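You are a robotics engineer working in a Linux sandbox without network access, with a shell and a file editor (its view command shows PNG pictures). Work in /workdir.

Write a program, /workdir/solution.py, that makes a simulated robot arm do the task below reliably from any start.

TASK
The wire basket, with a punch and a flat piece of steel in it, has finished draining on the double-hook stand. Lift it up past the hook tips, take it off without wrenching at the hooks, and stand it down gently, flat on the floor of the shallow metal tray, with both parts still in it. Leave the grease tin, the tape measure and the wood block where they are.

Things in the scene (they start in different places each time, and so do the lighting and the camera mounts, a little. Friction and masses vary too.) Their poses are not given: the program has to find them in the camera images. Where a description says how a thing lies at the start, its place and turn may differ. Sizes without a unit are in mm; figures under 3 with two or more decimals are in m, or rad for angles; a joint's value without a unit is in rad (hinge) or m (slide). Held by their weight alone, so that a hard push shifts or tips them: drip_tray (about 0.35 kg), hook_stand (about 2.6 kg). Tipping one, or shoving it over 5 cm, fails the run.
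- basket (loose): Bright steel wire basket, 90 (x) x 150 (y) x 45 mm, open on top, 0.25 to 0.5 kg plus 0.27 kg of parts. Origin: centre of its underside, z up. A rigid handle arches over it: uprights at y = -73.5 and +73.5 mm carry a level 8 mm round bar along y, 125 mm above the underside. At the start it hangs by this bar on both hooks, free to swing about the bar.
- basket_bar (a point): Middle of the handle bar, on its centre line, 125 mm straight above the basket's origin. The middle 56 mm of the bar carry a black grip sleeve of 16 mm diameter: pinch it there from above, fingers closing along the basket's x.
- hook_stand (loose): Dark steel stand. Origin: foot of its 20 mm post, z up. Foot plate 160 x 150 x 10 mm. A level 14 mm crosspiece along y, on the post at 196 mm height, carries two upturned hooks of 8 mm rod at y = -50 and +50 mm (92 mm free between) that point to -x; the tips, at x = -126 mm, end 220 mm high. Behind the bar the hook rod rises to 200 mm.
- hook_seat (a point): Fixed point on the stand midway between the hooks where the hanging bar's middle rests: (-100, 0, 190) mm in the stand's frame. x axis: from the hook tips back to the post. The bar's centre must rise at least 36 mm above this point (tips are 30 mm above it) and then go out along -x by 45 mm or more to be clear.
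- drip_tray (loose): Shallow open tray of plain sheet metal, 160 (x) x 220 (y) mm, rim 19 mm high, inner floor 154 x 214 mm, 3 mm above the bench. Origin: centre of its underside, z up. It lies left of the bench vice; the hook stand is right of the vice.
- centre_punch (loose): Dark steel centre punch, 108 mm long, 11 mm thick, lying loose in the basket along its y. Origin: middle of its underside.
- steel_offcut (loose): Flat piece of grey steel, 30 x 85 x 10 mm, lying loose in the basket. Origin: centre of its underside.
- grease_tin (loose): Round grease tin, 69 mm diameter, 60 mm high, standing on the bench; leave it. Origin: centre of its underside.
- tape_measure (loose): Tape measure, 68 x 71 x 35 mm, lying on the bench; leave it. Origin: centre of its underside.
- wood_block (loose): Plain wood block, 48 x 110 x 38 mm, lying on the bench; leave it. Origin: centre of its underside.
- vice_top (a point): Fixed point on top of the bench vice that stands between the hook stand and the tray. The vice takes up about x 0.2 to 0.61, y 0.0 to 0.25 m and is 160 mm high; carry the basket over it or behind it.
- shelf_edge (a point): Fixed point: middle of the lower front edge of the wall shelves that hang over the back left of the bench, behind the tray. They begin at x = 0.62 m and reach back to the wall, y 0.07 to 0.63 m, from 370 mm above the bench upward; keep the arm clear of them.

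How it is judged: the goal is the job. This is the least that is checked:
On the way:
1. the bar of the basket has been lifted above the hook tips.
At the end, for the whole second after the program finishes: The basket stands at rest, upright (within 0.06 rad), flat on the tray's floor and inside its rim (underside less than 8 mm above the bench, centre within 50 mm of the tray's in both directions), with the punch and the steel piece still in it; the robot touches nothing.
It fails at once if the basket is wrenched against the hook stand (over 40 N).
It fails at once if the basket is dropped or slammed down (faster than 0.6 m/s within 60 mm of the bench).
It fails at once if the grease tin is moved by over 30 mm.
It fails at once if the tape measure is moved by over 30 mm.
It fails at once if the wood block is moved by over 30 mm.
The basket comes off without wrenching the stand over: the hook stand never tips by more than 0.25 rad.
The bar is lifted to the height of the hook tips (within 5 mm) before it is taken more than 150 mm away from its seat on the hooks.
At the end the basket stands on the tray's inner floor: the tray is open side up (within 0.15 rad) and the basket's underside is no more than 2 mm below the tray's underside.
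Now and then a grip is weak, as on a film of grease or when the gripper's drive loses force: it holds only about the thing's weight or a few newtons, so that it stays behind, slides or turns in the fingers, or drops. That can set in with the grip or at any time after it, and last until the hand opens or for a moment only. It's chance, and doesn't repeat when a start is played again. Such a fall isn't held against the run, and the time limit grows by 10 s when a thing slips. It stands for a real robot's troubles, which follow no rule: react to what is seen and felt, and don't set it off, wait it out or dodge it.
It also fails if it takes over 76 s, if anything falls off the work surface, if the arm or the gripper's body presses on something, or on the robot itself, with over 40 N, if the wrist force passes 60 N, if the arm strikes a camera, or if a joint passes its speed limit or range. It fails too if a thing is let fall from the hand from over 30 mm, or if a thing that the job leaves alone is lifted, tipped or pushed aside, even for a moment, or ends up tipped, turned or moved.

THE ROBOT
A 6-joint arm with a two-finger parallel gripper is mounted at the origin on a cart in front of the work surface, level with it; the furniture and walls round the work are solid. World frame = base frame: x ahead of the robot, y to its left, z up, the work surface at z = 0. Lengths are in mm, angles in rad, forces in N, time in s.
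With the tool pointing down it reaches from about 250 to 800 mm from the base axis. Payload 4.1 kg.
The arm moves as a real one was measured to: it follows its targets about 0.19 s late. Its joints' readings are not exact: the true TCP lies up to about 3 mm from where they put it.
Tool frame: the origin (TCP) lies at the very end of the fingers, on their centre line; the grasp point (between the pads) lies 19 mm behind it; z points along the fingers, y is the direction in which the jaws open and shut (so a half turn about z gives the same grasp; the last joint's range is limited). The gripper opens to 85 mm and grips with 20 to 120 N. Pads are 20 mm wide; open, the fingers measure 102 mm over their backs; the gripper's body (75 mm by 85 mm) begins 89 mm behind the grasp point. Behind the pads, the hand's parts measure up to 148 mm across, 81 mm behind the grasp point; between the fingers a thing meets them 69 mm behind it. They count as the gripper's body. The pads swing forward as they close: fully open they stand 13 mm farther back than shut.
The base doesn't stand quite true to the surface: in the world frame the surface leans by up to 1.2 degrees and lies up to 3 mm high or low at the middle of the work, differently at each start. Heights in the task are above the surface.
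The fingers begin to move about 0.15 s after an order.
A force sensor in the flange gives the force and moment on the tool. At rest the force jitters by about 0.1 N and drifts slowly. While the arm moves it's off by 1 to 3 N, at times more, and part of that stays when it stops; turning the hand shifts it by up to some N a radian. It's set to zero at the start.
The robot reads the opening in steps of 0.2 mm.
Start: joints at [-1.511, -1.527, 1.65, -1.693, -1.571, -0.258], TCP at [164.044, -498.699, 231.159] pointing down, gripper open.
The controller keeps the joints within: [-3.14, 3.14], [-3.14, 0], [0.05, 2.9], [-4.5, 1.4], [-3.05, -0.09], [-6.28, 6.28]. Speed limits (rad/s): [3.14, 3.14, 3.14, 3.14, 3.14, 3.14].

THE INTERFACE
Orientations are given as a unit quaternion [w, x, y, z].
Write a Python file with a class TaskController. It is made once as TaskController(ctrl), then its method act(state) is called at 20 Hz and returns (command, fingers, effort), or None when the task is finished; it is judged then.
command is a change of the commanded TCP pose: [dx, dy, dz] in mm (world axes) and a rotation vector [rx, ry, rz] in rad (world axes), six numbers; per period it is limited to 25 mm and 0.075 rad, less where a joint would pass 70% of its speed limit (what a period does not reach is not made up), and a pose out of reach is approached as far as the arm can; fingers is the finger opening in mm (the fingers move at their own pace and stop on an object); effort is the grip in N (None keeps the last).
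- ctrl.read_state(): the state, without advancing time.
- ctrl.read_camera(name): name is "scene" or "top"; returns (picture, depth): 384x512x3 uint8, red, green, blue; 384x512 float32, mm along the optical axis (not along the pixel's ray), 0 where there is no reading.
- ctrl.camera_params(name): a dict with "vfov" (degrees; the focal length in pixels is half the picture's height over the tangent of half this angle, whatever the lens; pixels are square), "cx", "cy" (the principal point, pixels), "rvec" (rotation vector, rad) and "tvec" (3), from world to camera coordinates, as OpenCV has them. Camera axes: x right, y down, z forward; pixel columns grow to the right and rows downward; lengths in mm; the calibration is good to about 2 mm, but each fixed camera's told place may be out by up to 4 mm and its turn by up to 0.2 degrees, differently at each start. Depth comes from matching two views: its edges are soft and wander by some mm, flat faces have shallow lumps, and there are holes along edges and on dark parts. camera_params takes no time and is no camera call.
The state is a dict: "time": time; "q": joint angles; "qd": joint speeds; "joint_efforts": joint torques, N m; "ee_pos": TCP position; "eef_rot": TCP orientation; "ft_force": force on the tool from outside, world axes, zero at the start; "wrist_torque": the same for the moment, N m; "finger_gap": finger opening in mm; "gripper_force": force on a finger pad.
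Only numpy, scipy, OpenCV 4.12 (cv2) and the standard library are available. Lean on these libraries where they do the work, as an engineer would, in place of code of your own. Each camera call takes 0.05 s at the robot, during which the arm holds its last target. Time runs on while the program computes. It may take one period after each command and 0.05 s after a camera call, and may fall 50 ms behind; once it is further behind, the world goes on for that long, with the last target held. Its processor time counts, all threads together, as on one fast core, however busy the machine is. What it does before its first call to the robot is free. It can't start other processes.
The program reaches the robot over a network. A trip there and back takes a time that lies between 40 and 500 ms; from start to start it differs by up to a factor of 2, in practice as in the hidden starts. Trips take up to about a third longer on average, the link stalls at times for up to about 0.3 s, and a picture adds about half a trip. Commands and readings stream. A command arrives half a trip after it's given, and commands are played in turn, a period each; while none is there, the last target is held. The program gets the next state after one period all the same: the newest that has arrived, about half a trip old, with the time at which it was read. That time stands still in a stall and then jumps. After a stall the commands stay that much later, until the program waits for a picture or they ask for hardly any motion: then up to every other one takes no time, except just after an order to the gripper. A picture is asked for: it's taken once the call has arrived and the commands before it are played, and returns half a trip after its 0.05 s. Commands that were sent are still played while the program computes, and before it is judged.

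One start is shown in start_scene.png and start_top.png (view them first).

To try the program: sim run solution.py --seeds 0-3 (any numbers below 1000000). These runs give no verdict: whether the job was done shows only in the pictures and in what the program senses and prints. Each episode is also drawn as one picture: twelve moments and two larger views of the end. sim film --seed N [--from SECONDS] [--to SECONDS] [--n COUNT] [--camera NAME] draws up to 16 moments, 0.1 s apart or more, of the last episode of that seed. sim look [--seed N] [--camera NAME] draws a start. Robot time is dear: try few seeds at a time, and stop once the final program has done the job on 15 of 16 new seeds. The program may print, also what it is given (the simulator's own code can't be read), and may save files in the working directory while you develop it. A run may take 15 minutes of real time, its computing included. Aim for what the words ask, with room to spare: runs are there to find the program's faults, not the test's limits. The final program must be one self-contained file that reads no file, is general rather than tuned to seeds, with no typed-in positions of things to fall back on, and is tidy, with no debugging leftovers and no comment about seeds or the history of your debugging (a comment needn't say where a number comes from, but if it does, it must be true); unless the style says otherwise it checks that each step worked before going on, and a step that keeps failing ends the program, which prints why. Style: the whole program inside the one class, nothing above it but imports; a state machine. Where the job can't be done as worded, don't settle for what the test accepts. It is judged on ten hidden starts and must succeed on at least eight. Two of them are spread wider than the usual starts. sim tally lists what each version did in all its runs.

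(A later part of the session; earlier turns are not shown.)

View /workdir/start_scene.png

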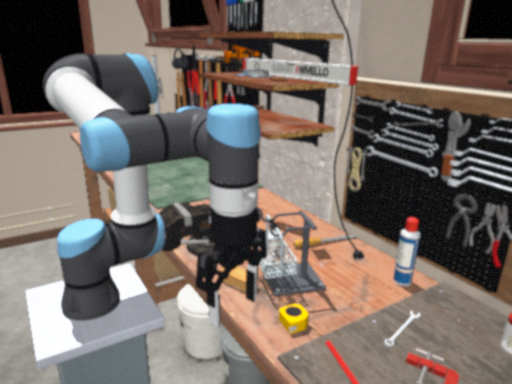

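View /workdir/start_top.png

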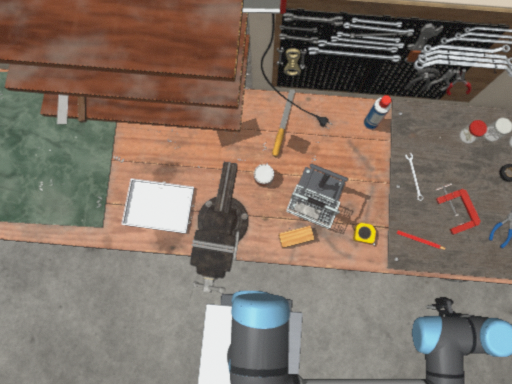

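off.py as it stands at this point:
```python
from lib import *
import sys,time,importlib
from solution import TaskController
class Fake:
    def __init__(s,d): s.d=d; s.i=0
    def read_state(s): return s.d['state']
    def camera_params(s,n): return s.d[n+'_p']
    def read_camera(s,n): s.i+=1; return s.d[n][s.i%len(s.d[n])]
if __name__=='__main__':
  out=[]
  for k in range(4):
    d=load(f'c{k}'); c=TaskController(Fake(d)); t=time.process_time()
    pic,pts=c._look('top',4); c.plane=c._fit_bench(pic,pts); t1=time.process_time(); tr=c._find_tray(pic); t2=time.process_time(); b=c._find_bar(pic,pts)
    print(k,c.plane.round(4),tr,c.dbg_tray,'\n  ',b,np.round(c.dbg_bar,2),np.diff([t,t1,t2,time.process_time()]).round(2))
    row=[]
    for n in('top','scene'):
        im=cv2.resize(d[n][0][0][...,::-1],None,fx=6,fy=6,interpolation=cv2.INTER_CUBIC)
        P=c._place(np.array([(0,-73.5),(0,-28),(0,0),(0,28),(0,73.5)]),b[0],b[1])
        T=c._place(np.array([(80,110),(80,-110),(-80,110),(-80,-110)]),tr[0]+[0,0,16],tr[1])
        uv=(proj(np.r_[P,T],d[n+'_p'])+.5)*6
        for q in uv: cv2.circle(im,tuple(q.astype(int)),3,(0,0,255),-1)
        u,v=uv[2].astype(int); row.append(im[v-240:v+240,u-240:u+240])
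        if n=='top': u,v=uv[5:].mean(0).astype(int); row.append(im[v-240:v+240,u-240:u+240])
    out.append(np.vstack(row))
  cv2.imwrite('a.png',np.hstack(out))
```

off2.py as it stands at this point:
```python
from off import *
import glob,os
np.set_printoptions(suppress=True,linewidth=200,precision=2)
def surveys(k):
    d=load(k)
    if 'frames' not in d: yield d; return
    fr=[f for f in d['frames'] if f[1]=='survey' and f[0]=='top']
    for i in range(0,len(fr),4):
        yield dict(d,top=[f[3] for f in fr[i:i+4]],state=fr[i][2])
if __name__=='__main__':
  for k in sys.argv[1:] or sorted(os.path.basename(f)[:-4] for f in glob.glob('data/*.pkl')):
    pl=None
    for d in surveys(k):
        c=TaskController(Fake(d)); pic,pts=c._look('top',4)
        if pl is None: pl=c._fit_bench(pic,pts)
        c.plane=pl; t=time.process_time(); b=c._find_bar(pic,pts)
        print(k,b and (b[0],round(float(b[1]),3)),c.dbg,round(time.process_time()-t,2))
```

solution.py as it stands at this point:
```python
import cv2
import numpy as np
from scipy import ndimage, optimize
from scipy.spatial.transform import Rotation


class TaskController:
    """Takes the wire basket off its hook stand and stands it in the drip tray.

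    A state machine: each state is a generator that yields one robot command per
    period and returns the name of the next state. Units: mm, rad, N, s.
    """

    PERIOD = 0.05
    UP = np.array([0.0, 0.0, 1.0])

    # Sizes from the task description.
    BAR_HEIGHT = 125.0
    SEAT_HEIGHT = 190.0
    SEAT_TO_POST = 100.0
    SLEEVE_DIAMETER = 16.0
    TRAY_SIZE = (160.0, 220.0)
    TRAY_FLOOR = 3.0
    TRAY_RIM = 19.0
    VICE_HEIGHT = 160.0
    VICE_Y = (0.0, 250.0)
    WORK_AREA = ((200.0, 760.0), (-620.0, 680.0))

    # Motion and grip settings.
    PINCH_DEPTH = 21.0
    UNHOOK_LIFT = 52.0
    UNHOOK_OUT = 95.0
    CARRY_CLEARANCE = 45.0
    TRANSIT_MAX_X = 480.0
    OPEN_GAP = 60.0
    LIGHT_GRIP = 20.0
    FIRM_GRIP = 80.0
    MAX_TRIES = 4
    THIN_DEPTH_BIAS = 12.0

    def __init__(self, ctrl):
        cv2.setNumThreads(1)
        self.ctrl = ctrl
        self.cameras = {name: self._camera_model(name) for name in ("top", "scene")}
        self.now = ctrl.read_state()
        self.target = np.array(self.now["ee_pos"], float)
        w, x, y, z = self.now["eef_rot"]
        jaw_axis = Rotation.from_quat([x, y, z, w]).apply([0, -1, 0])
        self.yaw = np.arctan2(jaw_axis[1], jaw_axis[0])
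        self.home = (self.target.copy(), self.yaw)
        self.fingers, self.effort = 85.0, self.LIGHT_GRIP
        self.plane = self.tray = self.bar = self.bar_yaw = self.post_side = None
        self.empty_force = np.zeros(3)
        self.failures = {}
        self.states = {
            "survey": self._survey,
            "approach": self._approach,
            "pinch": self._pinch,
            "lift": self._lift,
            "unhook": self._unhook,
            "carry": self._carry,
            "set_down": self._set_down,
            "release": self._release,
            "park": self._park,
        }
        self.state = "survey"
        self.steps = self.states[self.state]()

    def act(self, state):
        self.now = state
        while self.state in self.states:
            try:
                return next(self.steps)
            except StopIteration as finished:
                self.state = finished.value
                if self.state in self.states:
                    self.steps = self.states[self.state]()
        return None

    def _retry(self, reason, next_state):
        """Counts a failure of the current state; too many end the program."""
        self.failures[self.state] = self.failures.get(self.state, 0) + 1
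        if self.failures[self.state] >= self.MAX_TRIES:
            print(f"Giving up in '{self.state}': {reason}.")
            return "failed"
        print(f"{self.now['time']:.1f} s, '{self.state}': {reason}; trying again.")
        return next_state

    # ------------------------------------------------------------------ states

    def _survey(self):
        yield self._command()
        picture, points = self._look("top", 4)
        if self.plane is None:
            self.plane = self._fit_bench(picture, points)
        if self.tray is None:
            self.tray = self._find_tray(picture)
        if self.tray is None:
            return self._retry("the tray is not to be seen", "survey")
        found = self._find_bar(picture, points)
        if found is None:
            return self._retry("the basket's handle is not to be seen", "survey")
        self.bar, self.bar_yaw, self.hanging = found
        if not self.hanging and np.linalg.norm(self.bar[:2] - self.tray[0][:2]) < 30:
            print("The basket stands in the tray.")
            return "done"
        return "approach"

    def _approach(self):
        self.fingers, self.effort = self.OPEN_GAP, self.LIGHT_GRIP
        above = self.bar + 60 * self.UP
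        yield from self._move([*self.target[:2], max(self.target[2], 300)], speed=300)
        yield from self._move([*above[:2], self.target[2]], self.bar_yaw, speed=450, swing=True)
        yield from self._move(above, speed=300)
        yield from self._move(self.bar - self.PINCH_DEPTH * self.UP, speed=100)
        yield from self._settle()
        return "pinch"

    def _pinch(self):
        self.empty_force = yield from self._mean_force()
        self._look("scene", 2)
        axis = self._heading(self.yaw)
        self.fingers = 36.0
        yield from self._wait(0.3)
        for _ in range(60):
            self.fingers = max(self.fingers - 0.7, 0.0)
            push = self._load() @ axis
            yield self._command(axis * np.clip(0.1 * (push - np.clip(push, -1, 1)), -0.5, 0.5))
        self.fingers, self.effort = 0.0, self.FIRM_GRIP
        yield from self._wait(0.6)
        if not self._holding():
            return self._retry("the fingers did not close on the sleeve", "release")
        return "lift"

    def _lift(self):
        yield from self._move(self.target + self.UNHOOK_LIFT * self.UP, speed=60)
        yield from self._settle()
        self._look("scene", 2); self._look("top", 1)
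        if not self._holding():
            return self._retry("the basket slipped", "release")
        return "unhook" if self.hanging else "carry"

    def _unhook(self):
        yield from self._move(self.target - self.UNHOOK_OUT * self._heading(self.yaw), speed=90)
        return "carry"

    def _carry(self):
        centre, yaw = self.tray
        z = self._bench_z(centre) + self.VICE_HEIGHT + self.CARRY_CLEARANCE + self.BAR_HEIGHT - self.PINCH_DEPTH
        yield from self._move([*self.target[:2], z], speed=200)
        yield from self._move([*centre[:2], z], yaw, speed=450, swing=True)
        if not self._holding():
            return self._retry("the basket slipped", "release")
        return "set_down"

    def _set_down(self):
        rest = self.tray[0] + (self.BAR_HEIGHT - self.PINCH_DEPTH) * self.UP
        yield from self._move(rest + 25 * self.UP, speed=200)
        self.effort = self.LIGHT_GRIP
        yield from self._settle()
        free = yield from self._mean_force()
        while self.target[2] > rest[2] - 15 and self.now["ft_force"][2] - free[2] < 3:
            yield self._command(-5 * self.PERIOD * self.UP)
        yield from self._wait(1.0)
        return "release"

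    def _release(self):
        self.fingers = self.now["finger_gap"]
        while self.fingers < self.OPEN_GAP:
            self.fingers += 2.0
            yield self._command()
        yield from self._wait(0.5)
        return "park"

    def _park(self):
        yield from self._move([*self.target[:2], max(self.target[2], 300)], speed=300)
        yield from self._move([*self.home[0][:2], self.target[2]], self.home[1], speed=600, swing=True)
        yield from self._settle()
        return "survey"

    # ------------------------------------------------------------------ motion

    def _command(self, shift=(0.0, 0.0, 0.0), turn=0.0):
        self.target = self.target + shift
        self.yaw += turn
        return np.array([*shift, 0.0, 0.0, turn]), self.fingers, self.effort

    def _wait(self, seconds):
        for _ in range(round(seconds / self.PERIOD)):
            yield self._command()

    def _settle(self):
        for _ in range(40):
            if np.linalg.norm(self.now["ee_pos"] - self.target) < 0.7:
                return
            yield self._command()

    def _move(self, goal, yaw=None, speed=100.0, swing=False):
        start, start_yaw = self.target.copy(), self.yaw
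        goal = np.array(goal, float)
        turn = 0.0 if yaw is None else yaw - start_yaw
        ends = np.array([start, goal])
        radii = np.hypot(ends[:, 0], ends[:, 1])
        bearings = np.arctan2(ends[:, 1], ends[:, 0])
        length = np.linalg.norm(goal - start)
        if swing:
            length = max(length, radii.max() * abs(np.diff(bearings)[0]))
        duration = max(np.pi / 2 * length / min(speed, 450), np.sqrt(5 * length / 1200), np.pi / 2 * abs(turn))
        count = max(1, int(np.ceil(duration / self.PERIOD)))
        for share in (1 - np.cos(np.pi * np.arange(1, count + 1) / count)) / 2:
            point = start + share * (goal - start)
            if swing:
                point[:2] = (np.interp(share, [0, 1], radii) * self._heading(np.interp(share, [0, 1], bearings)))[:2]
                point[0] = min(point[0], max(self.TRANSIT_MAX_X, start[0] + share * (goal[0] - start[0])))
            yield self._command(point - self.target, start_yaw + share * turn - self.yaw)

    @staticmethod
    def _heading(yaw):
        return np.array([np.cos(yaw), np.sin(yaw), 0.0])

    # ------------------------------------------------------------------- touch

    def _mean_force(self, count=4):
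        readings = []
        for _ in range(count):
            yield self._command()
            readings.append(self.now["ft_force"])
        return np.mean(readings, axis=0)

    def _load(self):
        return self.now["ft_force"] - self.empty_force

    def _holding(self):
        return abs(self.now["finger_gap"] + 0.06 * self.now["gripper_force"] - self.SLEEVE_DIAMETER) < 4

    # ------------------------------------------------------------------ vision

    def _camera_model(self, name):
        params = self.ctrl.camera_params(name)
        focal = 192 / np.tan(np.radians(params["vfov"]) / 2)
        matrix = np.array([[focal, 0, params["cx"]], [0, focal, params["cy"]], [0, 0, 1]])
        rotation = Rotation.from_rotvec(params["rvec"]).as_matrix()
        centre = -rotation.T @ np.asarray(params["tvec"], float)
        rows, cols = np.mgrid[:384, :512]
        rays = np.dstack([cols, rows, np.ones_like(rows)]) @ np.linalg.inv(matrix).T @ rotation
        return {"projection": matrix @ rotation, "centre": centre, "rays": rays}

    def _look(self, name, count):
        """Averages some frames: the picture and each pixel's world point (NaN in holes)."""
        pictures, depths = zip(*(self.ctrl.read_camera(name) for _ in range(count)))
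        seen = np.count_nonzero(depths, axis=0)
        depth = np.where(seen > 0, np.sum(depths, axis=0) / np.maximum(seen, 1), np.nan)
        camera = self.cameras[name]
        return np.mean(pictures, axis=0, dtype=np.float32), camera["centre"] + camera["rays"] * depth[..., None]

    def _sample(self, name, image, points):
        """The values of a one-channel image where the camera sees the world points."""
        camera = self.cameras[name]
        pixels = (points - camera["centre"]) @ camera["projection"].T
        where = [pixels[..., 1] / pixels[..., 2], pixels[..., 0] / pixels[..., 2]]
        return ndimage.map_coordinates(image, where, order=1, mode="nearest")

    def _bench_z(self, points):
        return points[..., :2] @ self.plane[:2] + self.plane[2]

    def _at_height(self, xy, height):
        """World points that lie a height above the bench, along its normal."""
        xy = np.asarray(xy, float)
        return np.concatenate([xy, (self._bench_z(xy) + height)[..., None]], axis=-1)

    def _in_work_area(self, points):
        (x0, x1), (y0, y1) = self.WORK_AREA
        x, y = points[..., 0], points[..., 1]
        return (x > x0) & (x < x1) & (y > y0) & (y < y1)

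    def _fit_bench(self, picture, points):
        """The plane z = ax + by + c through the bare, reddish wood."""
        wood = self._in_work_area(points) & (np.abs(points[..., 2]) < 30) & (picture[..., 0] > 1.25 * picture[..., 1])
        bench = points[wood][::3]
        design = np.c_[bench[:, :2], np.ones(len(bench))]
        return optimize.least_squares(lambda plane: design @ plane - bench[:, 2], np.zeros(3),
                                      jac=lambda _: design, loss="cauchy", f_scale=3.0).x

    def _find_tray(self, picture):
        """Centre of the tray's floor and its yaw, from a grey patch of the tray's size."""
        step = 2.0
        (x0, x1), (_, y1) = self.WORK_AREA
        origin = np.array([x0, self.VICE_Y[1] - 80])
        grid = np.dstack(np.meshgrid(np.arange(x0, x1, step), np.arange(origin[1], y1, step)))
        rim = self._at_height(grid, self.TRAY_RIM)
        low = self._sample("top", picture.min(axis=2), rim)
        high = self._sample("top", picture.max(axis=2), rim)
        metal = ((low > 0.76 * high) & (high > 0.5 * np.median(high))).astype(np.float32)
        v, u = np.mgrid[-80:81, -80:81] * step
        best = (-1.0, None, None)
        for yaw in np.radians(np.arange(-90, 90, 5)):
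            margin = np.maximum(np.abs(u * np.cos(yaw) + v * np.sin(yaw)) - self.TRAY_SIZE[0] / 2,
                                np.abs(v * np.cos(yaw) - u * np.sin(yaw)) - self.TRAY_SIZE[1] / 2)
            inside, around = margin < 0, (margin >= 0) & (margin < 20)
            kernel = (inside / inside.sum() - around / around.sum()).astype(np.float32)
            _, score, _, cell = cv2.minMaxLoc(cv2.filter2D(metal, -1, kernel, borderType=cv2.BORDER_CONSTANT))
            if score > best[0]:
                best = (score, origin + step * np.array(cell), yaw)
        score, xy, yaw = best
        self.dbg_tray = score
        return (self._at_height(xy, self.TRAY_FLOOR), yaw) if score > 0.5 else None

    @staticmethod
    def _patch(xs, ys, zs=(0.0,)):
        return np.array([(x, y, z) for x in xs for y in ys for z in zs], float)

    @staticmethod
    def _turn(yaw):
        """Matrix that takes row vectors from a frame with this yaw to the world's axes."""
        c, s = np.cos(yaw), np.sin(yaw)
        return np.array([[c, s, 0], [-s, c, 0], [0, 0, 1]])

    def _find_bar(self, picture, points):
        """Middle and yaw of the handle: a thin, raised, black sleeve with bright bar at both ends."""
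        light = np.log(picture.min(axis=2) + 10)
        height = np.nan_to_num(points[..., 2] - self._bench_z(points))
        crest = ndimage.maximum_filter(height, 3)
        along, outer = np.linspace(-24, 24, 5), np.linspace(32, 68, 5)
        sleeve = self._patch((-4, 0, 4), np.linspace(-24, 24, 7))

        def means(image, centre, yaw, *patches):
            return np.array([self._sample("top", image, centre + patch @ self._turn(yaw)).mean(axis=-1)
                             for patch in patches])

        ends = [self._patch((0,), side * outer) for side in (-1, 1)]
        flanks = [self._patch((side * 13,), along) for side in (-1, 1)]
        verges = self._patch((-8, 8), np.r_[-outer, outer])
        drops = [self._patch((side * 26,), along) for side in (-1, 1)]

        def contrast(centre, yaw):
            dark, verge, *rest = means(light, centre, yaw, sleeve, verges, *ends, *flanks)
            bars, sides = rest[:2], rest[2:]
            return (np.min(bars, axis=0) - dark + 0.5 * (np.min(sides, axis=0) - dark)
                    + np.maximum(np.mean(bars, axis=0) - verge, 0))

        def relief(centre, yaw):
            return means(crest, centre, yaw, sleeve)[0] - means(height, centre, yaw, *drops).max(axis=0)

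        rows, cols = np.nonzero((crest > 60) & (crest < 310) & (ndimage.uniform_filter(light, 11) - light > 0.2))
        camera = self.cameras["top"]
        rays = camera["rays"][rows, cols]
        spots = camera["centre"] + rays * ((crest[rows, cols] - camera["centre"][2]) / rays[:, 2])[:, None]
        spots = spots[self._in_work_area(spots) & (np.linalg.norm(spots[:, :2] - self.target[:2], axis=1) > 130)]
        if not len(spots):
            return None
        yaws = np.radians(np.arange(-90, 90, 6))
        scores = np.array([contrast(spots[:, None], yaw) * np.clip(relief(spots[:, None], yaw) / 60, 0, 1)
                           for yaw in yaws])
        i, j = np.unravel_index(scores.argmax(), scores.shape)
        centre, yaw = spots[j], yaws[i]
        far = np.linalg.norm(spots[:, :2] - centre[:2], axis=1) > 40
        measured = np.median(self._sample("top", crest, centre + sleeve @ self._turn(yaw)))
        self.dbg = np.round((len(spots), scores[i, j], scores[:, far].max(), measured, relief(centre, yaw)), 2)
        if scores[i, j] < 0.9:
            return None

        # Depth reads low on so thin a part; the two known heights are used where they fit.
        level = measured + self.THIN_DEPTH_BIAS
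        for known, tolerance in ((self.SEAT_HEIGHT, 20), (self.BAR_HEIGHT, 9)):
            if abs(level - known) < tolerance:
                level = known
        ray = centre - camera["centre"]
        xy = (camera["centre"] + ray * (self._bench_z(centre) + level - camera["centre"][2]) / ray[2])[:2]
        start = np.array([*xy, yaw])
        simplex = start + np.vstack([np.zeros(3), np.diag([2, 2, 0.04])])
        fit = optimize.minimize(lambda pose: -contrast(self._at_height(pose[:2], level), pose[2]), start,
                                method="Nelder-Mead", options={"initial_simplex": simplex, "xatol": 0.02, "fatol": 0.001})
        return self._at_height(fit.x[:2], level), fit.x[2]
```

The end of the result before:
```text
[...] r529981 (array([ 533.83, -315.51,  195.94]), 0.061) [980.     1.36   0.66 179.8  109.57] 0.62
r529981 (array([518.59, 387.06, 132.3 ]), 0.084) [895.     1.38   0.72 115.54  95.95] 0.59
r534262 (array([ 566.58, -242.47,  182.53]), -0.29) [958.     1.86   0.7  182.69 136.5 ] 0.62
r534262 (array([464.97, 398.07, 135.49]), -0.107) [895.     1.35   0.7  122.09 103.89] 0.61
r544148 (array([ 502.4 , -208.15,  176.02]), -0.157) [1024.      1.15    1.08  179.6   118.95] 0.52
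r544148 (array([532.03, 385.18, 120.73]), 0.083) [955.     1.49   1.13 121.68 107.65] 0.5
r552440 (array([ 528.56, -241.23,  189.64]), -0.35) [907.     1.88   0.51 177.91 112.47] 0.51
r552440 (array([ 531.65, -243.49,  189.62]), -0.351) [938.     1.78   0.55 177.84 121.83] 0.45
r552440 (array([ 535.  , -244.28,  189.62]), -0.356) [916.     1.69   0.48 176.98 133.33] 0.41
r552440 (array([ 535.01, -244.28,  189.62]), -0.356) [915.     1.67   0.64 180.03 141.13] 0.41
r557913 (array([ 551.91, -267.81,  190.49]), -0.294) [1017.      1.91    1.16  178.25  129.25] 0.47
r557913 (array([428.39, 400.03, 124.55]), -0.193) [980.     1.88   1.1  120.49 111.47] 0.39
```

```bash
cd /workdir; python3 - <<'E'
s=open('solution.py').read()
a=s.index('        i, j = np.unravel_index'); 
s=s[:a]+'''        best = None
        peaks = scores.max(axis=0)
        self.dbg = []
        for _ in range(5):
            j = peaks.argmax()
            centre, yaw = spots[j], yaws[scores[:, j].argmax()]
            peaks[np.linalg.norm(spots[:, :2] - centre[:2], axis=1) < 20] = -np.inf
            start = np.array([*centre[:2], yaw])
            simplex = start + np.vstack([np.zeros(3), np.diag([2, 2, 0.04])])
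            fit = optimize.minimize(lambda pose: -contrast(np.append(pose[:2], centre[2]), pose[2]), start,
                                    method="Nelder-Mead", options={"initial_simplex": simplex, "xatol": 0.1, "fatol": 0.005})
            centre, yaw = np.append(fit.x[:2], centre[2]), fit.x[2]
            measured = np.median(self._sample("top", crest, centre + sleeve @ self._turn(yaw)))
            self.dbg.append([*centre, yaw, scores[:, j].max(), -fit.fun, relief(centre, yaw), measured])
        self.dbg = np.array(self.dbg)
'''
open('sol_tmp.py','w').write(s)
E
sed 's/from off import \*/from off import *\nfrom sol_tmp import TaskController/' off2.py > off3.py; python3 off3.py c0 r529981 r544148 r557913
```

```text
c0 None [[ 538.51 -320.49  176.15    0.06    0.99    1.71  109.38  178.06]
 [ 632.19 -306.43  147.12    1.21    0.65    0.68   55.23  142.49]
 [ 620.09 -288.09  113.51    0.36    0.64    0.71   59.19   98.  ]
 [ 538.13 -320.19  177.77    0.06    0.53    1.71  109.41  177.99]
 [ 302.27  179.86  122.59    0.45    0.5     1.11   30.82  155.27]] 0.53
r529981 None [[ 536.68 -318.22  182.94    0.06    1.03    1.7   111.51  178.42]
 [ 532.33 -309.44  174.44    0.61    0.69    0.76   72.19  163.3 ]
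 [ 631.72 -301.28   76.12    0.4     0.67    0.72   67.76  106.95]
 [ 615.96 -285.75  128.54    0.36    0.58    0.73   57.66  100.62]
 [ 300.51  174.55  155.86    0.45    0.51    1.11   45.58  155.94]] 0.64
r529981 None [[ 537.22 -318.71  181.79    0.06    1.36    1.71  109.32  178.94]
 [ 301.78  177.23  138.95    0.45    0.66    1.1    23.15  156.06]
 [ 630.49 -303.07  150.24    1.37    0.64    0.66   85.54  146.  ]
 [ 622.6  -289.57  104.65    0.36    0.47    0.73   50.95   96.99]
 [ 532.09 -301.66  176.5    -0.08    0.44    0.54   68.71  147.26]] 0.5
r529981 None [[ 521.    390.32  121.29    0.08    1.38    1.5    94.33  117.69]
 [ 514.56  371.04  119.02   -0.5     0.88    0.98   47.03   90.43]
 [ 512.01  410.96  117.92    0.73    0.77    0.87   49.65   89.4 ]
 [ 659.41 -299.2    98.34    0.89    0.72    0.76   80.13  104.13]
 [ 528.17  365.14   83.95    0.26    0.52    0.78   67.87   84.14]] 0.52
r544148 None [[ 501.07 -207.24  182.48   -0.16    1.15    1.83  113.46  179.57]
 [ 588.69 -213.38  128.57    1.04    1.08    1.11   60.44  117.39]
 [ 501.07 -207.22  182.31   -0.16    0.81    1.83  113.39  179.48]
 [ 306.07  175.83  148.77    0.4     0.62    1.01    9.23  156.79]
 [ 605.57 -218.84  117.4    -1.42    0.6     0.67   64.36  135.14]] 0.53
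r544148 None [[ 531.69  384.8   122.46    0.08    1.49    1.67  105.27  122.16]
 [ 600.92 -222.43  125.27    1.11    1.13    1.15  105.51  121.77]
 [ 528.88  367.55  123.69   -0.36    1.08    1.21   78.12  116.92]
 [ 524.15  409.9   116.69    0.58    0.71    0.81   57.98   93.05]
 [ 303.4   175.27  155.15    0.44    0.66    1.05   13.85  157.08]] 0.5
r557913 None [[ 553.49 -269.79  182.89   -0.3     1.91    2.    130.35  177.81]
 [ 638.21 -290.55  118.52    0.97    1.16    1.19  102.73  121.14]
 [ 558.97 -255.    152.4     0.2     0.66    0.75   83.62  147.49]
 [ 550.34 -294.4   178.16    0.18    0.65    0.74   81.58  146.44]
 [ 304.09  178.96  156.39    0.44    0.57    1.08   24.61  158.6 ]] 0.52
r557913 None [[ 428.86  401.31  119.74   -0.19    1.88    1.92  111.66  120.28]
 [ 638.12 -290.18  113.47    0.93    1.1     1.11   69.23  114.06]
 [ 428.35  382.16  117.94    0.18    1.07    1.17   87.12  116.36]
 [ 431.35  422.57  121.44    0.19    0.97    1.02   86.33  109.32]
 [ 431.04  431.87   86.2     0.54    0.56    0.85   45.04   90.95]] 0.48
```

```bash
cd /workdir; rm sol_tmp.py off3.py; cat > solution.py <<'E'
import cv2
import numpy as np
from scipy import ndimage, optimize
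from scipy.spatial.transform import Rotation


class TaskController:
    """Takes the wire basket off its hook stand and stands it in the drip tray.

    A state machine: each state is a generator that yields one robot command per
    period and returns the name of the next state.

        survey -> approach -> pinch -> lift -> unhook -> carry -> set_down
               -> release -> park -> survey -> done

    A step that fails leads to release and park, so that the next survey finds the
    basket wherever it has ended up. A yaw is the direction of a thing's x axis; the
    hand's yaw is the direction in which its jaws close. Units: mm, rad, N, s.
    """

    PERIOD = 0.05
    UP = np.array([0.0, 0.0, 1.0])

    # From the task description.
    BAR_HEIGHT = 125.0
    BASKET_HALF = np.array([45.0, 75.0])
    SEAT_HEIGHT = 190.0
    SEAT_TO_POST = 100.0
    SLEEVE_DIAMETER = 16.0
    TRAY_HALF = np.array([80.0, 110.0])
    TRAY_FLOOR = 3.0
    TRAY_RIM = 19.0
    VICE_HEIGHT = 160.0
    TIME_LIMIT = 76.0

    # Where the camera searches: the part of the bench within reach.
    WORK_AREA = ((200.0, 760.0), (-620.0, 680.0))
    THIN_DEPTH_BIAS = 11.0   # the depth camera sees the sleeve about this far below its centre

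    PINCH_DEPTH = 24.0       # finger ends below the bar's centre
    UNHOOK_LIFT = 52.0       # clears the tips, yet keeps the basket's rim below the hooks
    UNHOOK_OUT = 95.0        # brings the whole basket out from under the hooks
    VICE_CLEARANCE = 40.0
    TRAVEL_Z = 300.0
    TRAVEL_MAX_X = 490.0     # keeps the raised hand off the shelves
    OPEN_GAP = 60.0
    LIGHT_GRIP = 20.0
    FIRM_GRIP = 60.0
    FINGER_FLEX = 0.06       # mm per N by which the gap reads low under load
    MIN_WEIGHT = 3.0
    MAX_TRIES = 4

    def __init__(self, ctrl):
        cv2.setNumThreads(1)
        self.ctrl = ctrl
        self.cameras = {name: self._camera_model(name) for name in ("top", "scene")}
        self.now = ctrl.read_state()

        self.target = np.array(self.now["ee_pos"], float)
        jaws = Rotation.from_quat(self.now["eef_rot"], scalar_first=True).apply([0, -1, 0])
        self.yaw = np.arctan2(jaws[1], jaws[0])
        self.home, self.home_yaw = self.target.copy(), self.yaw
        self.fingers, self.effort = 85.0, self.LIGHT_GRIP

        self.plane = None
        self.tray = self.tray_yaw = None
        self.seat = self.stand_yaw = None
        self.bar = self.bar_yaw = None
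        self.empty_force = np.zeros(3)
        self.picture_before_lift = None
        self.placed = False
        self.failures = {}

        self.states = {
            "survey": self._survey,
            "approach": self._approach,
            "pinch": self._pinch,
            "lift": self._lift,
            "put_back": self._put_back,
            "unhook": self._unhook,
            "carry": self._carry,
            "set_down": self._set_down,
            "release": self._release,
            "park": self._park,
        }
        self.state = "survey"
        self.steps = self._survey()

    def act(self, state):
        self.now = state
        while self.state in self.states:
            try:
                return next(self.steps)
            except StopIteration as finished:
                self.state = finished.value
                if self.state in self.states:
                    self.steps = self.states[self.state]()
        return None

    def _retry(self, reason, next_state):
        """Counts a failure of the current state; too many of them end the program."""
        self.failures[self.state] = self.failures.get(self.state, 0) + 1
        if self.failures[self.state] >= self.MAX_TRIES:
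            print(f"Giving up in '{self.state}': {reason}.")
            return "failed"
        print(f"{self.now['time']:.1f} s, in '{self.state}': {reason}; trying again.")
        return next_state

    # ------------------------------------------------------------------ states

    def _survey(self):
        """Finds bench, tray and basket from above, and decides what is left to do."""
        yield self._command()
        picture, points = self._look("top", 4)
        if self.tray is None:
            self.plane = self._fit_bench(picture, points)
            self.tray, self.tray_yaw = self._find_tray(picture)
            if self.tray is None:
                return self._retry("the tray is not to be seen", "survey")
        self.bar, self.bar_yaw = self._find_bar(picture, points)
        if self.bar is None:
            return self._retry("the basket's handle is not to be seen", "survey")
        if self.seat is None:
            self.seat, self.stand_yaw = self.bar, self.bar_yaw
        if self._stands_in_tray():
            print("The basket stands in the tray.")
            return "done"
        if self.placed:
            self.placed = False
            return self._retry("the basket does not stand inside the tray", "approach")
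        return "approach"

    def _approach(self):
        """Brings the open fingers down on either side of the sleeve."""
        self.fingers, self.effort = self.OPEN_GAP, self.LIGHT_GRIP
        grasp = self.bar - self.PINCH_DEPTH * self.UP
        yield from self._travel(grasp + 70 * self.UP, self.bar_yaw)
        yield from self._settle()
        self.empty_force = yield from self._mean_force()
        if (yield from self._move(grasp, 80, stop=lambda: self._load()[2] > 7)):
            return self._retry("the fingers met something on the way down", "park")
        yield from self._settle()
        return "pinch"

    def _pinch(self):
        """Closes slowly, giving way to whichever finger touches first, then grips firmly."""
        self.fingers = 38.0
        self.empty_force = yield from self._mean_force()
        self.picture_before_lift, _ = self._look("scene", 1)
        jaws = self._turn(self.yaw)[0]
        centred = 0
        for _ in range(70):
            self.fingers = max(self.fingers - 0.7, 0.0)
            push = self._load() @ jaws
            yield self._command(jaws * np.clip(0.08 * (push - np.clip(push, -1, 1)), -0.5, 0.5))
            centred = centred + 1 if self.fingers < 12 and abs(push) < 2 else 0
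            if centred >= 5:
                break
        self.fingers, self.effort = 0.0, self.FIRM_GRIP
        yield from self._wait(0.5)
        if not self._holding():
            return self._retry("the fingers did not close on the sleeve", "release")
        return "lift"

    def _lift(self):
        """Raises the basket and checks that it has come up with the hand."""
        under_hooks = self._near_stand() and self.bar[2] < self.seat[2] - 25
        rise = 20.0 if under_hooks else self.UNHOOK_LIFT
        stopped = yield from self._move(self.target + rise * self.UP, 60, stop=lambda: self._trouble(12))
        yield from self._settle()
        weight = (self.empty_force - (yield from self._mean_force()))[2]
        if not self._holding():
            return self._retry("the basket slipped out of the fingers", "release")
        if stopped or weight < self.MIN_WEIGHT:
            return self._retry("the basket does not hang freely from the hand", "put_back")
        if self.now["gripper_force"] < self.FIRM_GRIP / 3:
            return self._retry("the gripper has lost its force", "put_back")
        if self._near_stand() and not under_hooks and self._seen_rise(rise) < rise - 9:
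            return self._retry("the basket has slid down in the fingers", "put_back")
        return "unhook" if self._near_stand() else "carry"

    def _put_back(self):
        """Lowers a badly held basket on to what it was taken from."""
        yield from self._lower(self.bar[2] - self.PINCH_DEPTH)
        return "release"

    def _unhook(self):
        """Draws the basket out over the hook tips, away from the post."""
        back = self._turn(self.stand_yaw)[0]
        clear_z = self.seat[2] + self.UNHOOK_LIFT - self.PINCH_DEPTH
        legs = [(self.UNHOOK_OUT, self.target[2])]
        if self.target[2] < clear_z - 20:
            legs = [(50.0, self.target[2]), (50.0, clear_z), (self.UNHOOK_OUT, clear_z)]
        for out, z in legs:
            goal = self.target - back * max((self.target - self.seat) @ back + out, 0)
            if (yield from self._move([*goal[:2], z], 80, stop=lambda: self._trouble(6))):
                if not self._holding():
                    return self._retry("the basket slipped out of the fingers", "release")
                yield from self._move([*self.bar[:2], self.target[2]], 40)
                return self._retry("the basket caught on something", "put_back")
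        return "carry"

    def _carry(self):
        """Takes the basket over the vice to just above the tray."""
        hang = self.BAR_HEIGHT - self.PINCH_DEPTH
        over_vice = self._bench_z(self.target) + self.VICE_HEIGHT + self.VICE_CLEARANCE + hang
        yaw = self.tray_yaw + np.pi * np.round((self.yaw - self.tray_yaw) / np.pi)
        if (yield from self._travel(self.tray + (hang + 34) * self.UP, yaw, over_vice,
                                    stop=lambda: not self._holding())):
            return self._retry("the basket slipped out of the fingers", "release")
        return "set_down"

    def _set_down(self):
        """Feels for the tray's floor."""
        touched = yield from self._lower(self.tray[2] + self.BAR_HEIGHT - self.PINCH_DEPTH)
        if not self._holding():
            return self._retry("the basket slipped out of the fingers", "release")
        if not touched:
            return self._retry("the tray's floor was not felt", "release")
        self.placed = True
        return "release"

    def _release(self):
        """Opens slowly at first, so that the basket settles between the fingers."""
        self.fingers = self.now["finger_gap"]
        while self._holding() or self.SLEEVE_DIAMETER < self.fingers < 30:
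            if self.fingers >= 30:
                break
            self.fingers += 0.7
            yield self._command()
        self.fingers = self.OPEN_GAP
        for _ in range(40):
            yield self._command()
            if self.now["finger_gap"] > self.OPEN_GAP - 10:
                return "park"
        return self._retry("the fingers do not open", "release")

    def _park(self):
        """Takes the arm out of the top camera's view."""
        if self.placed and self.now["time"] > self.TIME_LIMIT - 10:
            yield from self._move(self.target + 70 * self.UP, 200)
            print("The basket is set down in the tray; no time is left for a last look.")
            return "done"
        yield from self._travel([*self.home[:2], self.TRAVEL_Z], self.home_yaw)
        yield from self._settle()
        return "survey"

    # ------------------------------------------------------------------ checks

    def _near_stand(self):
        x, y, _ = self._turn(self.stand_yaw) @ (self.bar - self.seat)
        return -self.UNHOOK_OUT < x < self.SEAT_TO_POST and abs(y) < 150

    def _stands_in_tray(self):
        """Whether the handle is where a basket flat on the tray's floor would have it."""
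        offset = self._turn(self.tray_yaw) @ (self.bar - self.tray)
        reach = np.abs(self._turn(self.bar_yaw - self.tray_yaw)[:2, :2]) @ self.BASKET_HALF
        # A basket that has fallen may lean on the rim, which brings its handle inward.
        margin = 5.0 if self.placed else 25.0
        return abs(offset[2] - self.BAR_HEIGHT) < 15 and np.all(np.abs(offset[:2]) + reach < self.TRAY_HALF - margin)

    def _holding(self):
        gap = self.now["finger_gap"] + self.FINGER_FLEX * self.now["gripper_force"]
        return abs(gap - self.SLEEVE_DIAMETER) < 6

    def _load(self):
        return self.now["ft_force"] - self.empty_force

    def _trouble(self, side_force):
        """Whether the basket is lost, or is pulling more than its weight explains."""
        load = self._load()
        return not self._holding() or np.linalg.norm(load[:2]) > side_force or load[2] < -16

    def _mean_force(self):
        readings = []
        for _ in range(4):
            yield self._command()
            readings.append(self.now["ft_force"])
        return np.mean(readings, axis=0)

    # ------------------------------------------------------------------ motion

    def _command(self, shift=(0.0, 0.0, 0.0), turn=0.0):
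        self.target = self.target + shift
        self.yaw += turn
        return np.array([*shift, 0.0, 0.0, turn]), self.fingers, self.effort

    def _wait(self, seconds):
        for _ in range(round(seconds / self.PERIOD)):
            yield self._command()

    def _settle(self):
        for _ in range(30):
            if np.linalg.norm(self.now["ee_pos"] - self.target) < 1.5:
                return
            yield self._command()

    def _follow(self, path, speed, yaw=None, stop=None):
        """Runs along a path with a smooth start and end. Returns whether `stop` cut it short."""
        distance = np.r_[0, np.cumsum(np.linalg.norm(np.diff(path, axis=0), axis=1))]
        start_yaw, turn = self.yaw, 0.0 if yaw is None else yaw - self.yaw
        duration = max(np.pi / 2 * distance[-1] / speed, np.sqrt(distance[-1] / 240), np.pi / 2 * abs(turn))
        count = int(np.ceil(duration / self.PERIOD))
        for step in range(1, count + 1):
            if stop and stop():
                yield from self._brake()
                return True
            share = (1 - np.cos(np.pi * step / count)) / 2
            point = np.array([np.interp(share * distance[-1], distance, axis) for axis in path.T])
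            yield self._command(point - self.target, start_yaw + share * turn - self.yaw)
        return False

    def _brake(self):
        """Takes back the commands that the lagging arm has yet to carry out, if they are few."""
        lead = self.target - self.now["ee_pos"]
        if np.linalg.norm(lead) < 40:
            for _ in range(2):
                yield self._command(-lead / 2)

    def _move(self, goal, speed, stop=None):
        return (yield from self._follow(np.array([self.target, goal], float), speed, stop=stop))

    def _travel(self, goal, yaw, z=TRAVEL_Z, stop=None):
        """Goes up to height z, swings round the base and comes down on the goal, with rounded corners."""
        ends = np.array([self.target, goal], float)
        z = max(z, *ends[:, 2])
        radius = np.linspace(*np.hypot(ends[:, 0], ends[:, 1]), 40)
        bearing = np.linspace(*np.arctan2(ends[:, 1], ends[:, 0]), 40)
        arc = np.c_[radius * np.cos(bearing), radius * np.sin(bearing), np.full(40, z)]
        # The limit on x applies in front of the shelves and fades out to the right of them.
        arc[:, 0] = np.minimum(arc[:, 0], self.TRAVEL_MAX_X + 1.5 * np.maximum(-30 - arc[:, 1], 0))
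        shafts = ends.copy()
        shafts[:, 2] = np.minimum(ends[:, 2] + 70, z)
        corners = np.vstack([ends[0], shafts[0], arc, shafts[1], ends[1]])
        distance = np.r_[0, np.cumsum(np.linalg.norm(np.diff(corners, axis=0), axis=1))]
        marks = np.arange(-90, distance[-1] + 90, 3.0)
        path = np.array([np.interp(marks, distance, axis) for axis in corners.T]).T
        path = ndimage.gaussian_filter1d(path, 7, axis=0, mode="nearest")
        return (yield from self._follow(path, 460, yaw, stop))

    def _lower(self, rest_z):
        """Descends until the basket's weight comes off the hand. Returns whether it did.

        The target is never far ahead of the arm, which bounds the force at touchdown.
        """
        yield from self._settle()
        free = (yield from self._mean_force())[2]
        while self._holding() and self.target[2] > rest_z - 15:
            lift = self.now["ft_force"][2] - free
            if lift > 3.5:
                yield self._command((self.now["ee_pos"][2] - 0.5 - self.target[2]) * self.UP)
                yield from self._wait(0.3)
                return True
            free += 0.03 * lift
            allowed_lead = 3.5 if self.target[2] > rest_z + 12 else 1.5
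            room = allowed_lead - (self.now["ee_pos"][2] - self.target[2])
            yield self._command(-np.clip(0.4 * room, 0, 0.15 * allowed_lead) * self.UP)
        return False

    # ---------------------------------------------------------------- geometry

    @staticmethod
    def _turn(yaw):
        """The axes of a frame with this yaw, as rows."""
        c, s = np.cos(yaw), np.sin(yaw)
        return np.array([[c, s, 0], [-s, c, 0], [0, 0, 1]])

    @staticmethod
    def _patch(xs, ys, zs=(0.0,)):
        return np.array(np.meshgrid(xs, ys, zs), float).reshape(3, -1).T

    def _bench_z(self, points):
        return points[..., :2] @ self.plane[:2] + self.plane[2]

    def _at_height(self, xy, height):
        return np.concatenate([xy, (self._bench_z(xy) + height)[..., None]], axis=-1)

    def _in_work_area(self, points):
        (x0, x1), (y0, y1) = self.WORK_AREA
        x, y = points[..., 0], points[..., 1]
        return (x > x0) & (x < x1) & (y > y0) & (y < y1)

    # ------------------------------------------------------------------ vision

    def _camera_model(self, name):
        params = self.ctrl.camera_params(name)
        focal = 192 / np.tan(np.radians(params["vfov"]) / 2)
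        matrix = np.array([[focal, 0, params["cx"]], [0, focal, params["cy"]], [0, 0, 1]])
        rotation = Rotation.from_rotvec(params["rvec"]).as_matrix()
        rows, cols = np.mgrid[:384, :512]
        return {
            "projection": matrix @ rotation,
            "centre": -rotation.T @ np.asarray(params["tvec"], float),
            "rays": np.dstack([cols, rows, np.ones_like(rows)]) @ np.linalg.inv(matrix).T @ rotation,
        }

    def _look(self, name, count):
        """Averages some frames: the picture, and each pixel's world point (NaN in holes)."""
        pictures, depths = zip(*(self.ctrl.read_camera(name) for _ in range(count)))
        seen = np.count_nonzero(depths, axis=0)
        depth = np.where(seen > 0, np.sum(depths, axis=0) / np.maximum(seen, 1), np.nan)
        camera = self.cameras[name]
        return np.mean(pictures, axis=0, dtype=np.float32), camera["centre"] + camera["rays"] * depth[..., None]

    def _sample(self, name, image, points):
        """The values of a one-channel image where the camera sees these world points."""
        camera = self.cameras[name]
        pixels = (points - camera["centre"]) @ camera["projection"].T
        where = [pixels[..., 1] / pixels[..., 2], pixels[..., 0] / pixels[..., 2]]
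        return ndimage.map_coordinates(image, where, order=1, mode="nearest")

    def _fit_bench(self, picture, points):
        """The plane z = ax + by + c through the bare, reddish wood."""
        wood = self._in_work_area(points) & (np.abs(points[..., 2]) < 30) & (picture[..., 0] > 1.15 * picture[..., 1])
        bench = points[wood][::3]
        design = np.c_[bench[:, :2], np.ones(len(bench))]
        return optimize.least_squares(lambda plane: design @ plane - bench[:, 2], np.zeros(3),
                                      jac=lambda _: design, loss="cauchy", f_scale=3.0).x

    def _find_tray(self, picture):
        """Middle of the tray's floor and its yaw: a grey patch of the tray's size left of the vice."""
        step = 2.5
        (x0, x1), (_, y1) = self.WORK_AREA
        grid = np.dstack(np.meshgrid(np.arange(x0, x1, step), np.arange(150, y1, step)))
        rim = self._at_height(grid, self.TRAY_RIM)
        low = self._sample("top", picture.min(axis=2), rim)
        high = self._sample("top", picture.max(axis=2), rim)
        metal = ((low > 0.76 * high) & (high > 0.5 * np.median(high))).astype(np.float32)
        cells = np.dstack(np.meshgrid(*[np.arange(-66, 67) * step] * 2))

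        def match(yaw):
            outside = (np.abs(cells @ self._turn(yaw)[:2, :2].T) - self.TRAY_HALF).max(axis=2)
            inside, around = outside < 0, (outside >= 0) & (outside < 20)
            kernel = (inside / inside.sum() - around / around.sum()).astype(np.float32)
            _, score, _, (col, row) = cv2.minMaxLoc(cv2.filter2D(metal, -1, kernel, borderType=cv2.BORDER_CONSTANT))
            return score, yaw, row, col

        _, yaw, _, _ = max(map(match, np.radians(np.arange(-90, 90, 10))))
        score, yaw, row, col = max(map(match, yaw + np.radians(np.arange(-6, 7, 1.5))))
        self.dbg = score
        if score < 0.5:
            return None, None
        return self._at_height(grid[row, col], self.TRAY_FLOOR), yaw

    def _find_bar(self, picture, points):
        """Middle and yaw of the handle: a thin, raised, black sleeve with bright bar at both ends."""
        light = np.log(picture.min(axis=2) + 10)
        height = np.nan_to_num(points[..., 2] - self._bench_z(points))
        crest = ndimage.maximum_filter(height, 3)
        inner, outer = np.linspace(-24, 24, 5), np.linspace(32, 68, 5)
        sleeve = self._patch((-4, 0, 4), np.linspace(-24, 24, 7))
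        ends = [self._patch((0,), side * outer) for side in (-1, 1)]
        verges = self._patch((-8, 8), np.r_[-outer, outer])
        flanks = [self._patch((side * 13,), inner) for side in (-1, 1)]
        drops = [self._patch((side * 26,), inner) for side in (-1, 1)]
        crosspieces = [self._patch((self.SEAT_TO_POST + shift,), 2 * inner) for shift in (-8, 0, 8)]

        def means(image, centre, yaw, *patches):
            turn = self._turn(yaw)
            return np.array([self._sample("top", image, centre + patch @ turn).mean(axis=-1) for patch in patches])

        def contrast(centre, yaw):
            values = means(light, centre, yaw, sleeve, verges, *ends, *flanks)
            dark, verge, bars, sides = values[0], values[1], values[2:4], values[4:]
            return (bars.min(axis=0) - dark + 0.5 * (sides.min(axis=0) - dark)
                    + np.maximum(bars.mean(axis=0) - verge, 0))

        def thinness(centre, yaw):
            relief = means(crest, centre, yaw, sleeve)[0] - means(height, centre, yaw, *drops).max(axis=0)
            return np.clip(relief / 60, 0, 1)

        def refine(centre, yaw):
            start = np.array([*centre[:2], yaw])
            simplex = start + np.vstack([np.zeros(3), np.diag([2, 2, 0.04])])
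            fit = optimize.minimize(lambda pose: -contrast(np.append(pose[:2], centre[2]), pose[2]), start,
                                    method="Nelder-Mead",
                                    options={"initial_simplex": simplex, "xatol": 0.1, "fatol": 0.005})
            centre, yaw = np.append(fit.x[:2], centre[2]), fit.x[2]
            return -fit.fun * thinness(centre, yaw), centre, yaw

        # Candidates are dark, raised pixels that belong neither to the hand nor to the post.
        on_hooks = self.seat is None
        lowest, highest = (155, 220) if on_hooks else (60, 310)
        chosen = (crest > lowest) & (crest < highest) & (ndimage.uniform_filter(light, 11) - light > 0.2)
        eye, rays = self.cameras["top"]["centre"], self.cameras["top"]["rays"][chosen]
        spots = eye + rays * ((crest[chosen] - eye[2]) / rays[:, 2])[:, None]
        spots = spots[self._in_work_area(spots) & (np.linalg.norm((spots - self.target)[:, :2], axis=1) > 130)]
        if not on_hooks:
            x, y, _ = self._turn(self.stand_yaw) @ (spots - self.seat).T
            spots = spots[(np.abs(x - self.SEAT_TO_POST) > 35) | (np.abs(y) > 80)]
        if not len(spots):
            return None, None

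        yaws = np.radians(np.arange(-90, 90, 6))
        scores = np.array([contrast(spots[:, None], yaw) * thinness(spots[:, None], yaw) for yaw in yaws])
        peaks, fits = scores.max(axis=0), []
        for _ in range(5):
            best = peaks.argmax()
            fits.append(refine(spots[best], yaws[scores[:, best].argmax()]))
            peaks[np.linalg.norm((spots - spots[best])[:, :2], axis=1) < 20] = -np.inf
        if on_hooks:
            fits = [fit for fit in fits if means(crest, *fit[1:], *crosspieces).max() > 110]
        score, centre, yaw = max(fits, key=lambda fit: fit[0], default=(0, None, None))
        if score < 1.0:
            return None, None

        # The two heights that the bar is known to have are preferred to the depth reading.
        level = np.median(self._sample("top", crest, centre + sleeve @ self._turn(yaw))) + self.THIN_DEPTH_BIAS
        self.dbg = (np.round([f[0] for f in fits], 2), round(level, 1), means(crest, centre, yaw, *crosspieces).round(), getattr(self, 'dbg', ''))
        if on_hooks or abs(level - self.SEAT_HEIGHT) < 12:
            level = self.SEAT_HEIGHT
        elif abs(level - self.BAR_HEIGHT - self.TRAY_FLOOR) < 10:
            level = self.BAR_HEIGHT + self.TRAY_FLOOR
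        ray = centre - eye
        return eye + ray * (self._bench_z(centre) + level - eye[2]) / ray[2], yaw

    def _seen_rise(self, expected):
        """How far the basket's body has risen in the scene camera; `expected` if that is unclear."""
        def detail(picture):
            light = picture.min(axis=2)
            return cv2.GaussianBlur(light, (0, 0), 0.7) - cv2.GaussianBlur(light, (0, 0), 2.5)

        after, _ = self._look("scene", 1)
        body = self._patch(np.arange(-48, 49, 6), np.arange(-78, 79, 6), np.arange(-125, -74, 5))
        body = self.bar + body @ self._turn(self.bar_yaw)
        rises = np.arange(expected - 30, expected + 8, 1.5)
        before = self._sample("scene", detail(self.picture_before_lift), body)
        shifted = self._sample("scene", detail(after), body + rises[:, None, None] * self.UP)
        likeness = np.corrcoef(before, shifted)[0, 1:]
        self.dbg = (rises[likeness.argmax()], likeness.max().round(2))
        return rises[likeness.argmax()] if likeness.max() > 0.25 else expected
E
cat > off2.py <<'E'
from off import *
import glob,os
np.set_printoptions(suppress=True,linewidth=200,precision=2)
def surveys(k):
    d=load(k)
    if 'frames' not in d: yield d; return
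    fr=[f for f in d['frames'] if f[1]=='survey' and f[0]=='top']
    for i in range(0,len(fr),4):
        yield dict(d,top=[f[3] for f in fr[i:i+4]],state=fr[i][2])
if __name__=='__main__':
  for k in sys.argv[1:] or sorted(os.path.basename(f)[:-4] for f in glob.glob('data/*.pkl')):
    c=None
    for d in surveys(k):
        if c is None: c=TaskController(Fake(d))
        c.ctrl=Fake(d); c.target=d['state']['ee_pos']; c.dbg=''; t=time.process_time()
        g=c._survey()
        try:
            while 1: next(g)
        except StopIteration as e: print(k,e.value,c.bar,c.bar_yaw and round(c.bar_yaw,3),c.tray,round(c.tray_yaw,2),c.dbg,round(time.process_time()-t,2))
E
python3 off2.py
```

```text
c0 approach [ 533.69 -315.85  196.27] 0.063 [520.   385.    10.42] 0.1 (array([1.71, 1.71]), np.float64(189.1), array([163., 182., 175.]), 0.855233907699585) 0.73
c1 approach [ 528.6  -241.06  189.9 ] -0.354 [415.   375.    10.03] -0.1 (array([2.03, 2.03]), np.float64(189.9), array([113., 167., 147.]), 0.8400148749351501) 0.8
c2 approach [ 557.45 -193.27  190.7 ] 0.309 [435.   362.5    6.18] -0.15 (array([1.99, 1.99, 0.74]), np.float64(187.8), array([162., 181., 152.]), 0.9061421751976013) 0.59
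c3 approach [ 566.26 -242.48  182.69] -0.285 [460.   395.     4.36] -0.05 (array([1.96, 1.97]), np.float64(190.9), array([126., 183., 175.]), 0.8392857313156128) 0.65
r519763 approach [ 557.4  -193.35  190.5 ] 0.312 [435.   362.5    6.32] -0.15 (array([1.98, 1.99, 0.77]), np.float64(187.3), array([152., 180., 175.]), 0.9061421751976013) 0.84
r519763 approach [ 557.22 -192.55  190.53] 0.313 [435.   362.5    6.32] -0.15 (array([1.95, 0.7 , 0.6 , 0.65, 0.18]), np.float64(187.6), array([147., 181., 176.]), '') 0.74
r519763 approach [ 557.4  -192.83  190.5 ] 0.312 [435.   362.5    6.32] -0.15 (array([1.98, 1.98, 0.89, 0.56, 0.09]), np.float64(185.2), array([134., 179., 168.]), '') 0.57
r519763 approach [ 557.4  -192.45  190.51] 0.311 [435.   362.5    6.32] -0.15 (array([1.95, 0.85, 0.56, 0.51, 0.62]), np.float64(185.6), array([131., 182., 172.]), '') 0.58
r529981 approach [ 533.55 -315.21  196.01] 0.058 [520.   385.    10.55] 0.1 (array([1.7]), np.float64(189.4), array([154., 183., 167.]), 0.8574610352516174) 0.71
r529981 approach [ 533.81 -315.43  196.02] 0.062 [520.   385.    10.55] 0.1 (array([1.71, 0.43, 0.54, 0.48, 0.46]), np.float64(189.9), array([161., 184., 177.]), '') 0.63
The basket stands in the tray.
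r529981 done [517.89 386.27 135.59] 0.084 [520.   385.    10.55] 0.1 (array([1.5 , 0.77, 0.72, 0.78, 0.13]), np.float64(128.5), array([3., 2., 3.]), '') 0.56
r534262 approach [ 566.56 -242.44  182.65] -0.289 [460.  395.    4.5] -0.05 (array([1.94]), np.float64(193.3), array([140., 184., 159.]), 0.8389137387275696) 0.57
The basket stands in the tray.
r534262 done [465.89 399.41 129.63] -0.107 [460.  395.    4.5] -0.05 (array([1.4 , 0.95, 0.88, 0.21, 0.36]), np.float64(132.8), array([1., 0., 1.]), '') 0.59
r544148 approach [ 502.36 -208.13  176.09] -0.157 [532.5  382.5   -1.21] 0.07 (array([1.83, 1.83]), np.float64(190.5), array([147., 177., 115.]), 0.8518931269645691) 0.74
The basket stands in the tray.
r544148 done [531.39 384.41 123.82] 0.083 [532.5  382.5   -1.21] 0.07 (array([1.67, 1.21, 0.78, 0.24, 0.48]), np.float64(133.1), array([3., 3., 2.]), '') 0.7
r552440 approach [ 528.28 -241.14  189.78] -0.347 [415.   375.    10.09] -0.1 (array([2.05, 2.05]), np.float64(189.6), array([119., 160., 153.]), 0.8389012813568115) 0.68
r552440 approach [ 531.52 -243.64  189.74] -0.352 [415.   375.    10.09] -0.1 (array([2.08, 0.85, 0.41, 2.08, 0.4 ]), np.float64(188.5), array([124., 180., 155.]), '') 0.59
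r552440 approach [ 534.93 -244.29  189.75] -0.359 [415.   375.    10.09] -0.1 (array([2.11, 0.76, 0.85, 2.11, 0.49]), np.float64(188.7), array([170., 177., 115.]), '') 0.53
r552440 approach [ 534.95 -244.38  189.75] -0.358 [415.   375.    10.09] -0.1 (array([2.08, 0.39, 0.79, 2.09, 0.44]), np.float64(190.7), array([163., 181., 132.]), '') 0.56
r557913 approach [ 551.9  -267.86  190.6 ] -0.294 [430.   395.     2.65] -0.17 (array([2.]), np.float64(188.4), array([161., 181., 153.]), 0.8756688237190247) 0.6
The basket stands in the tray.
r557913 done [427.93 399.11 127.64] -0.191 [430.   395.     2.65] -0.17 (array([1.92, 1.17, 1.01, 0.64, 0.38]), np.float64(131.2), array([4., 3., 3.]), '') 0.49
```

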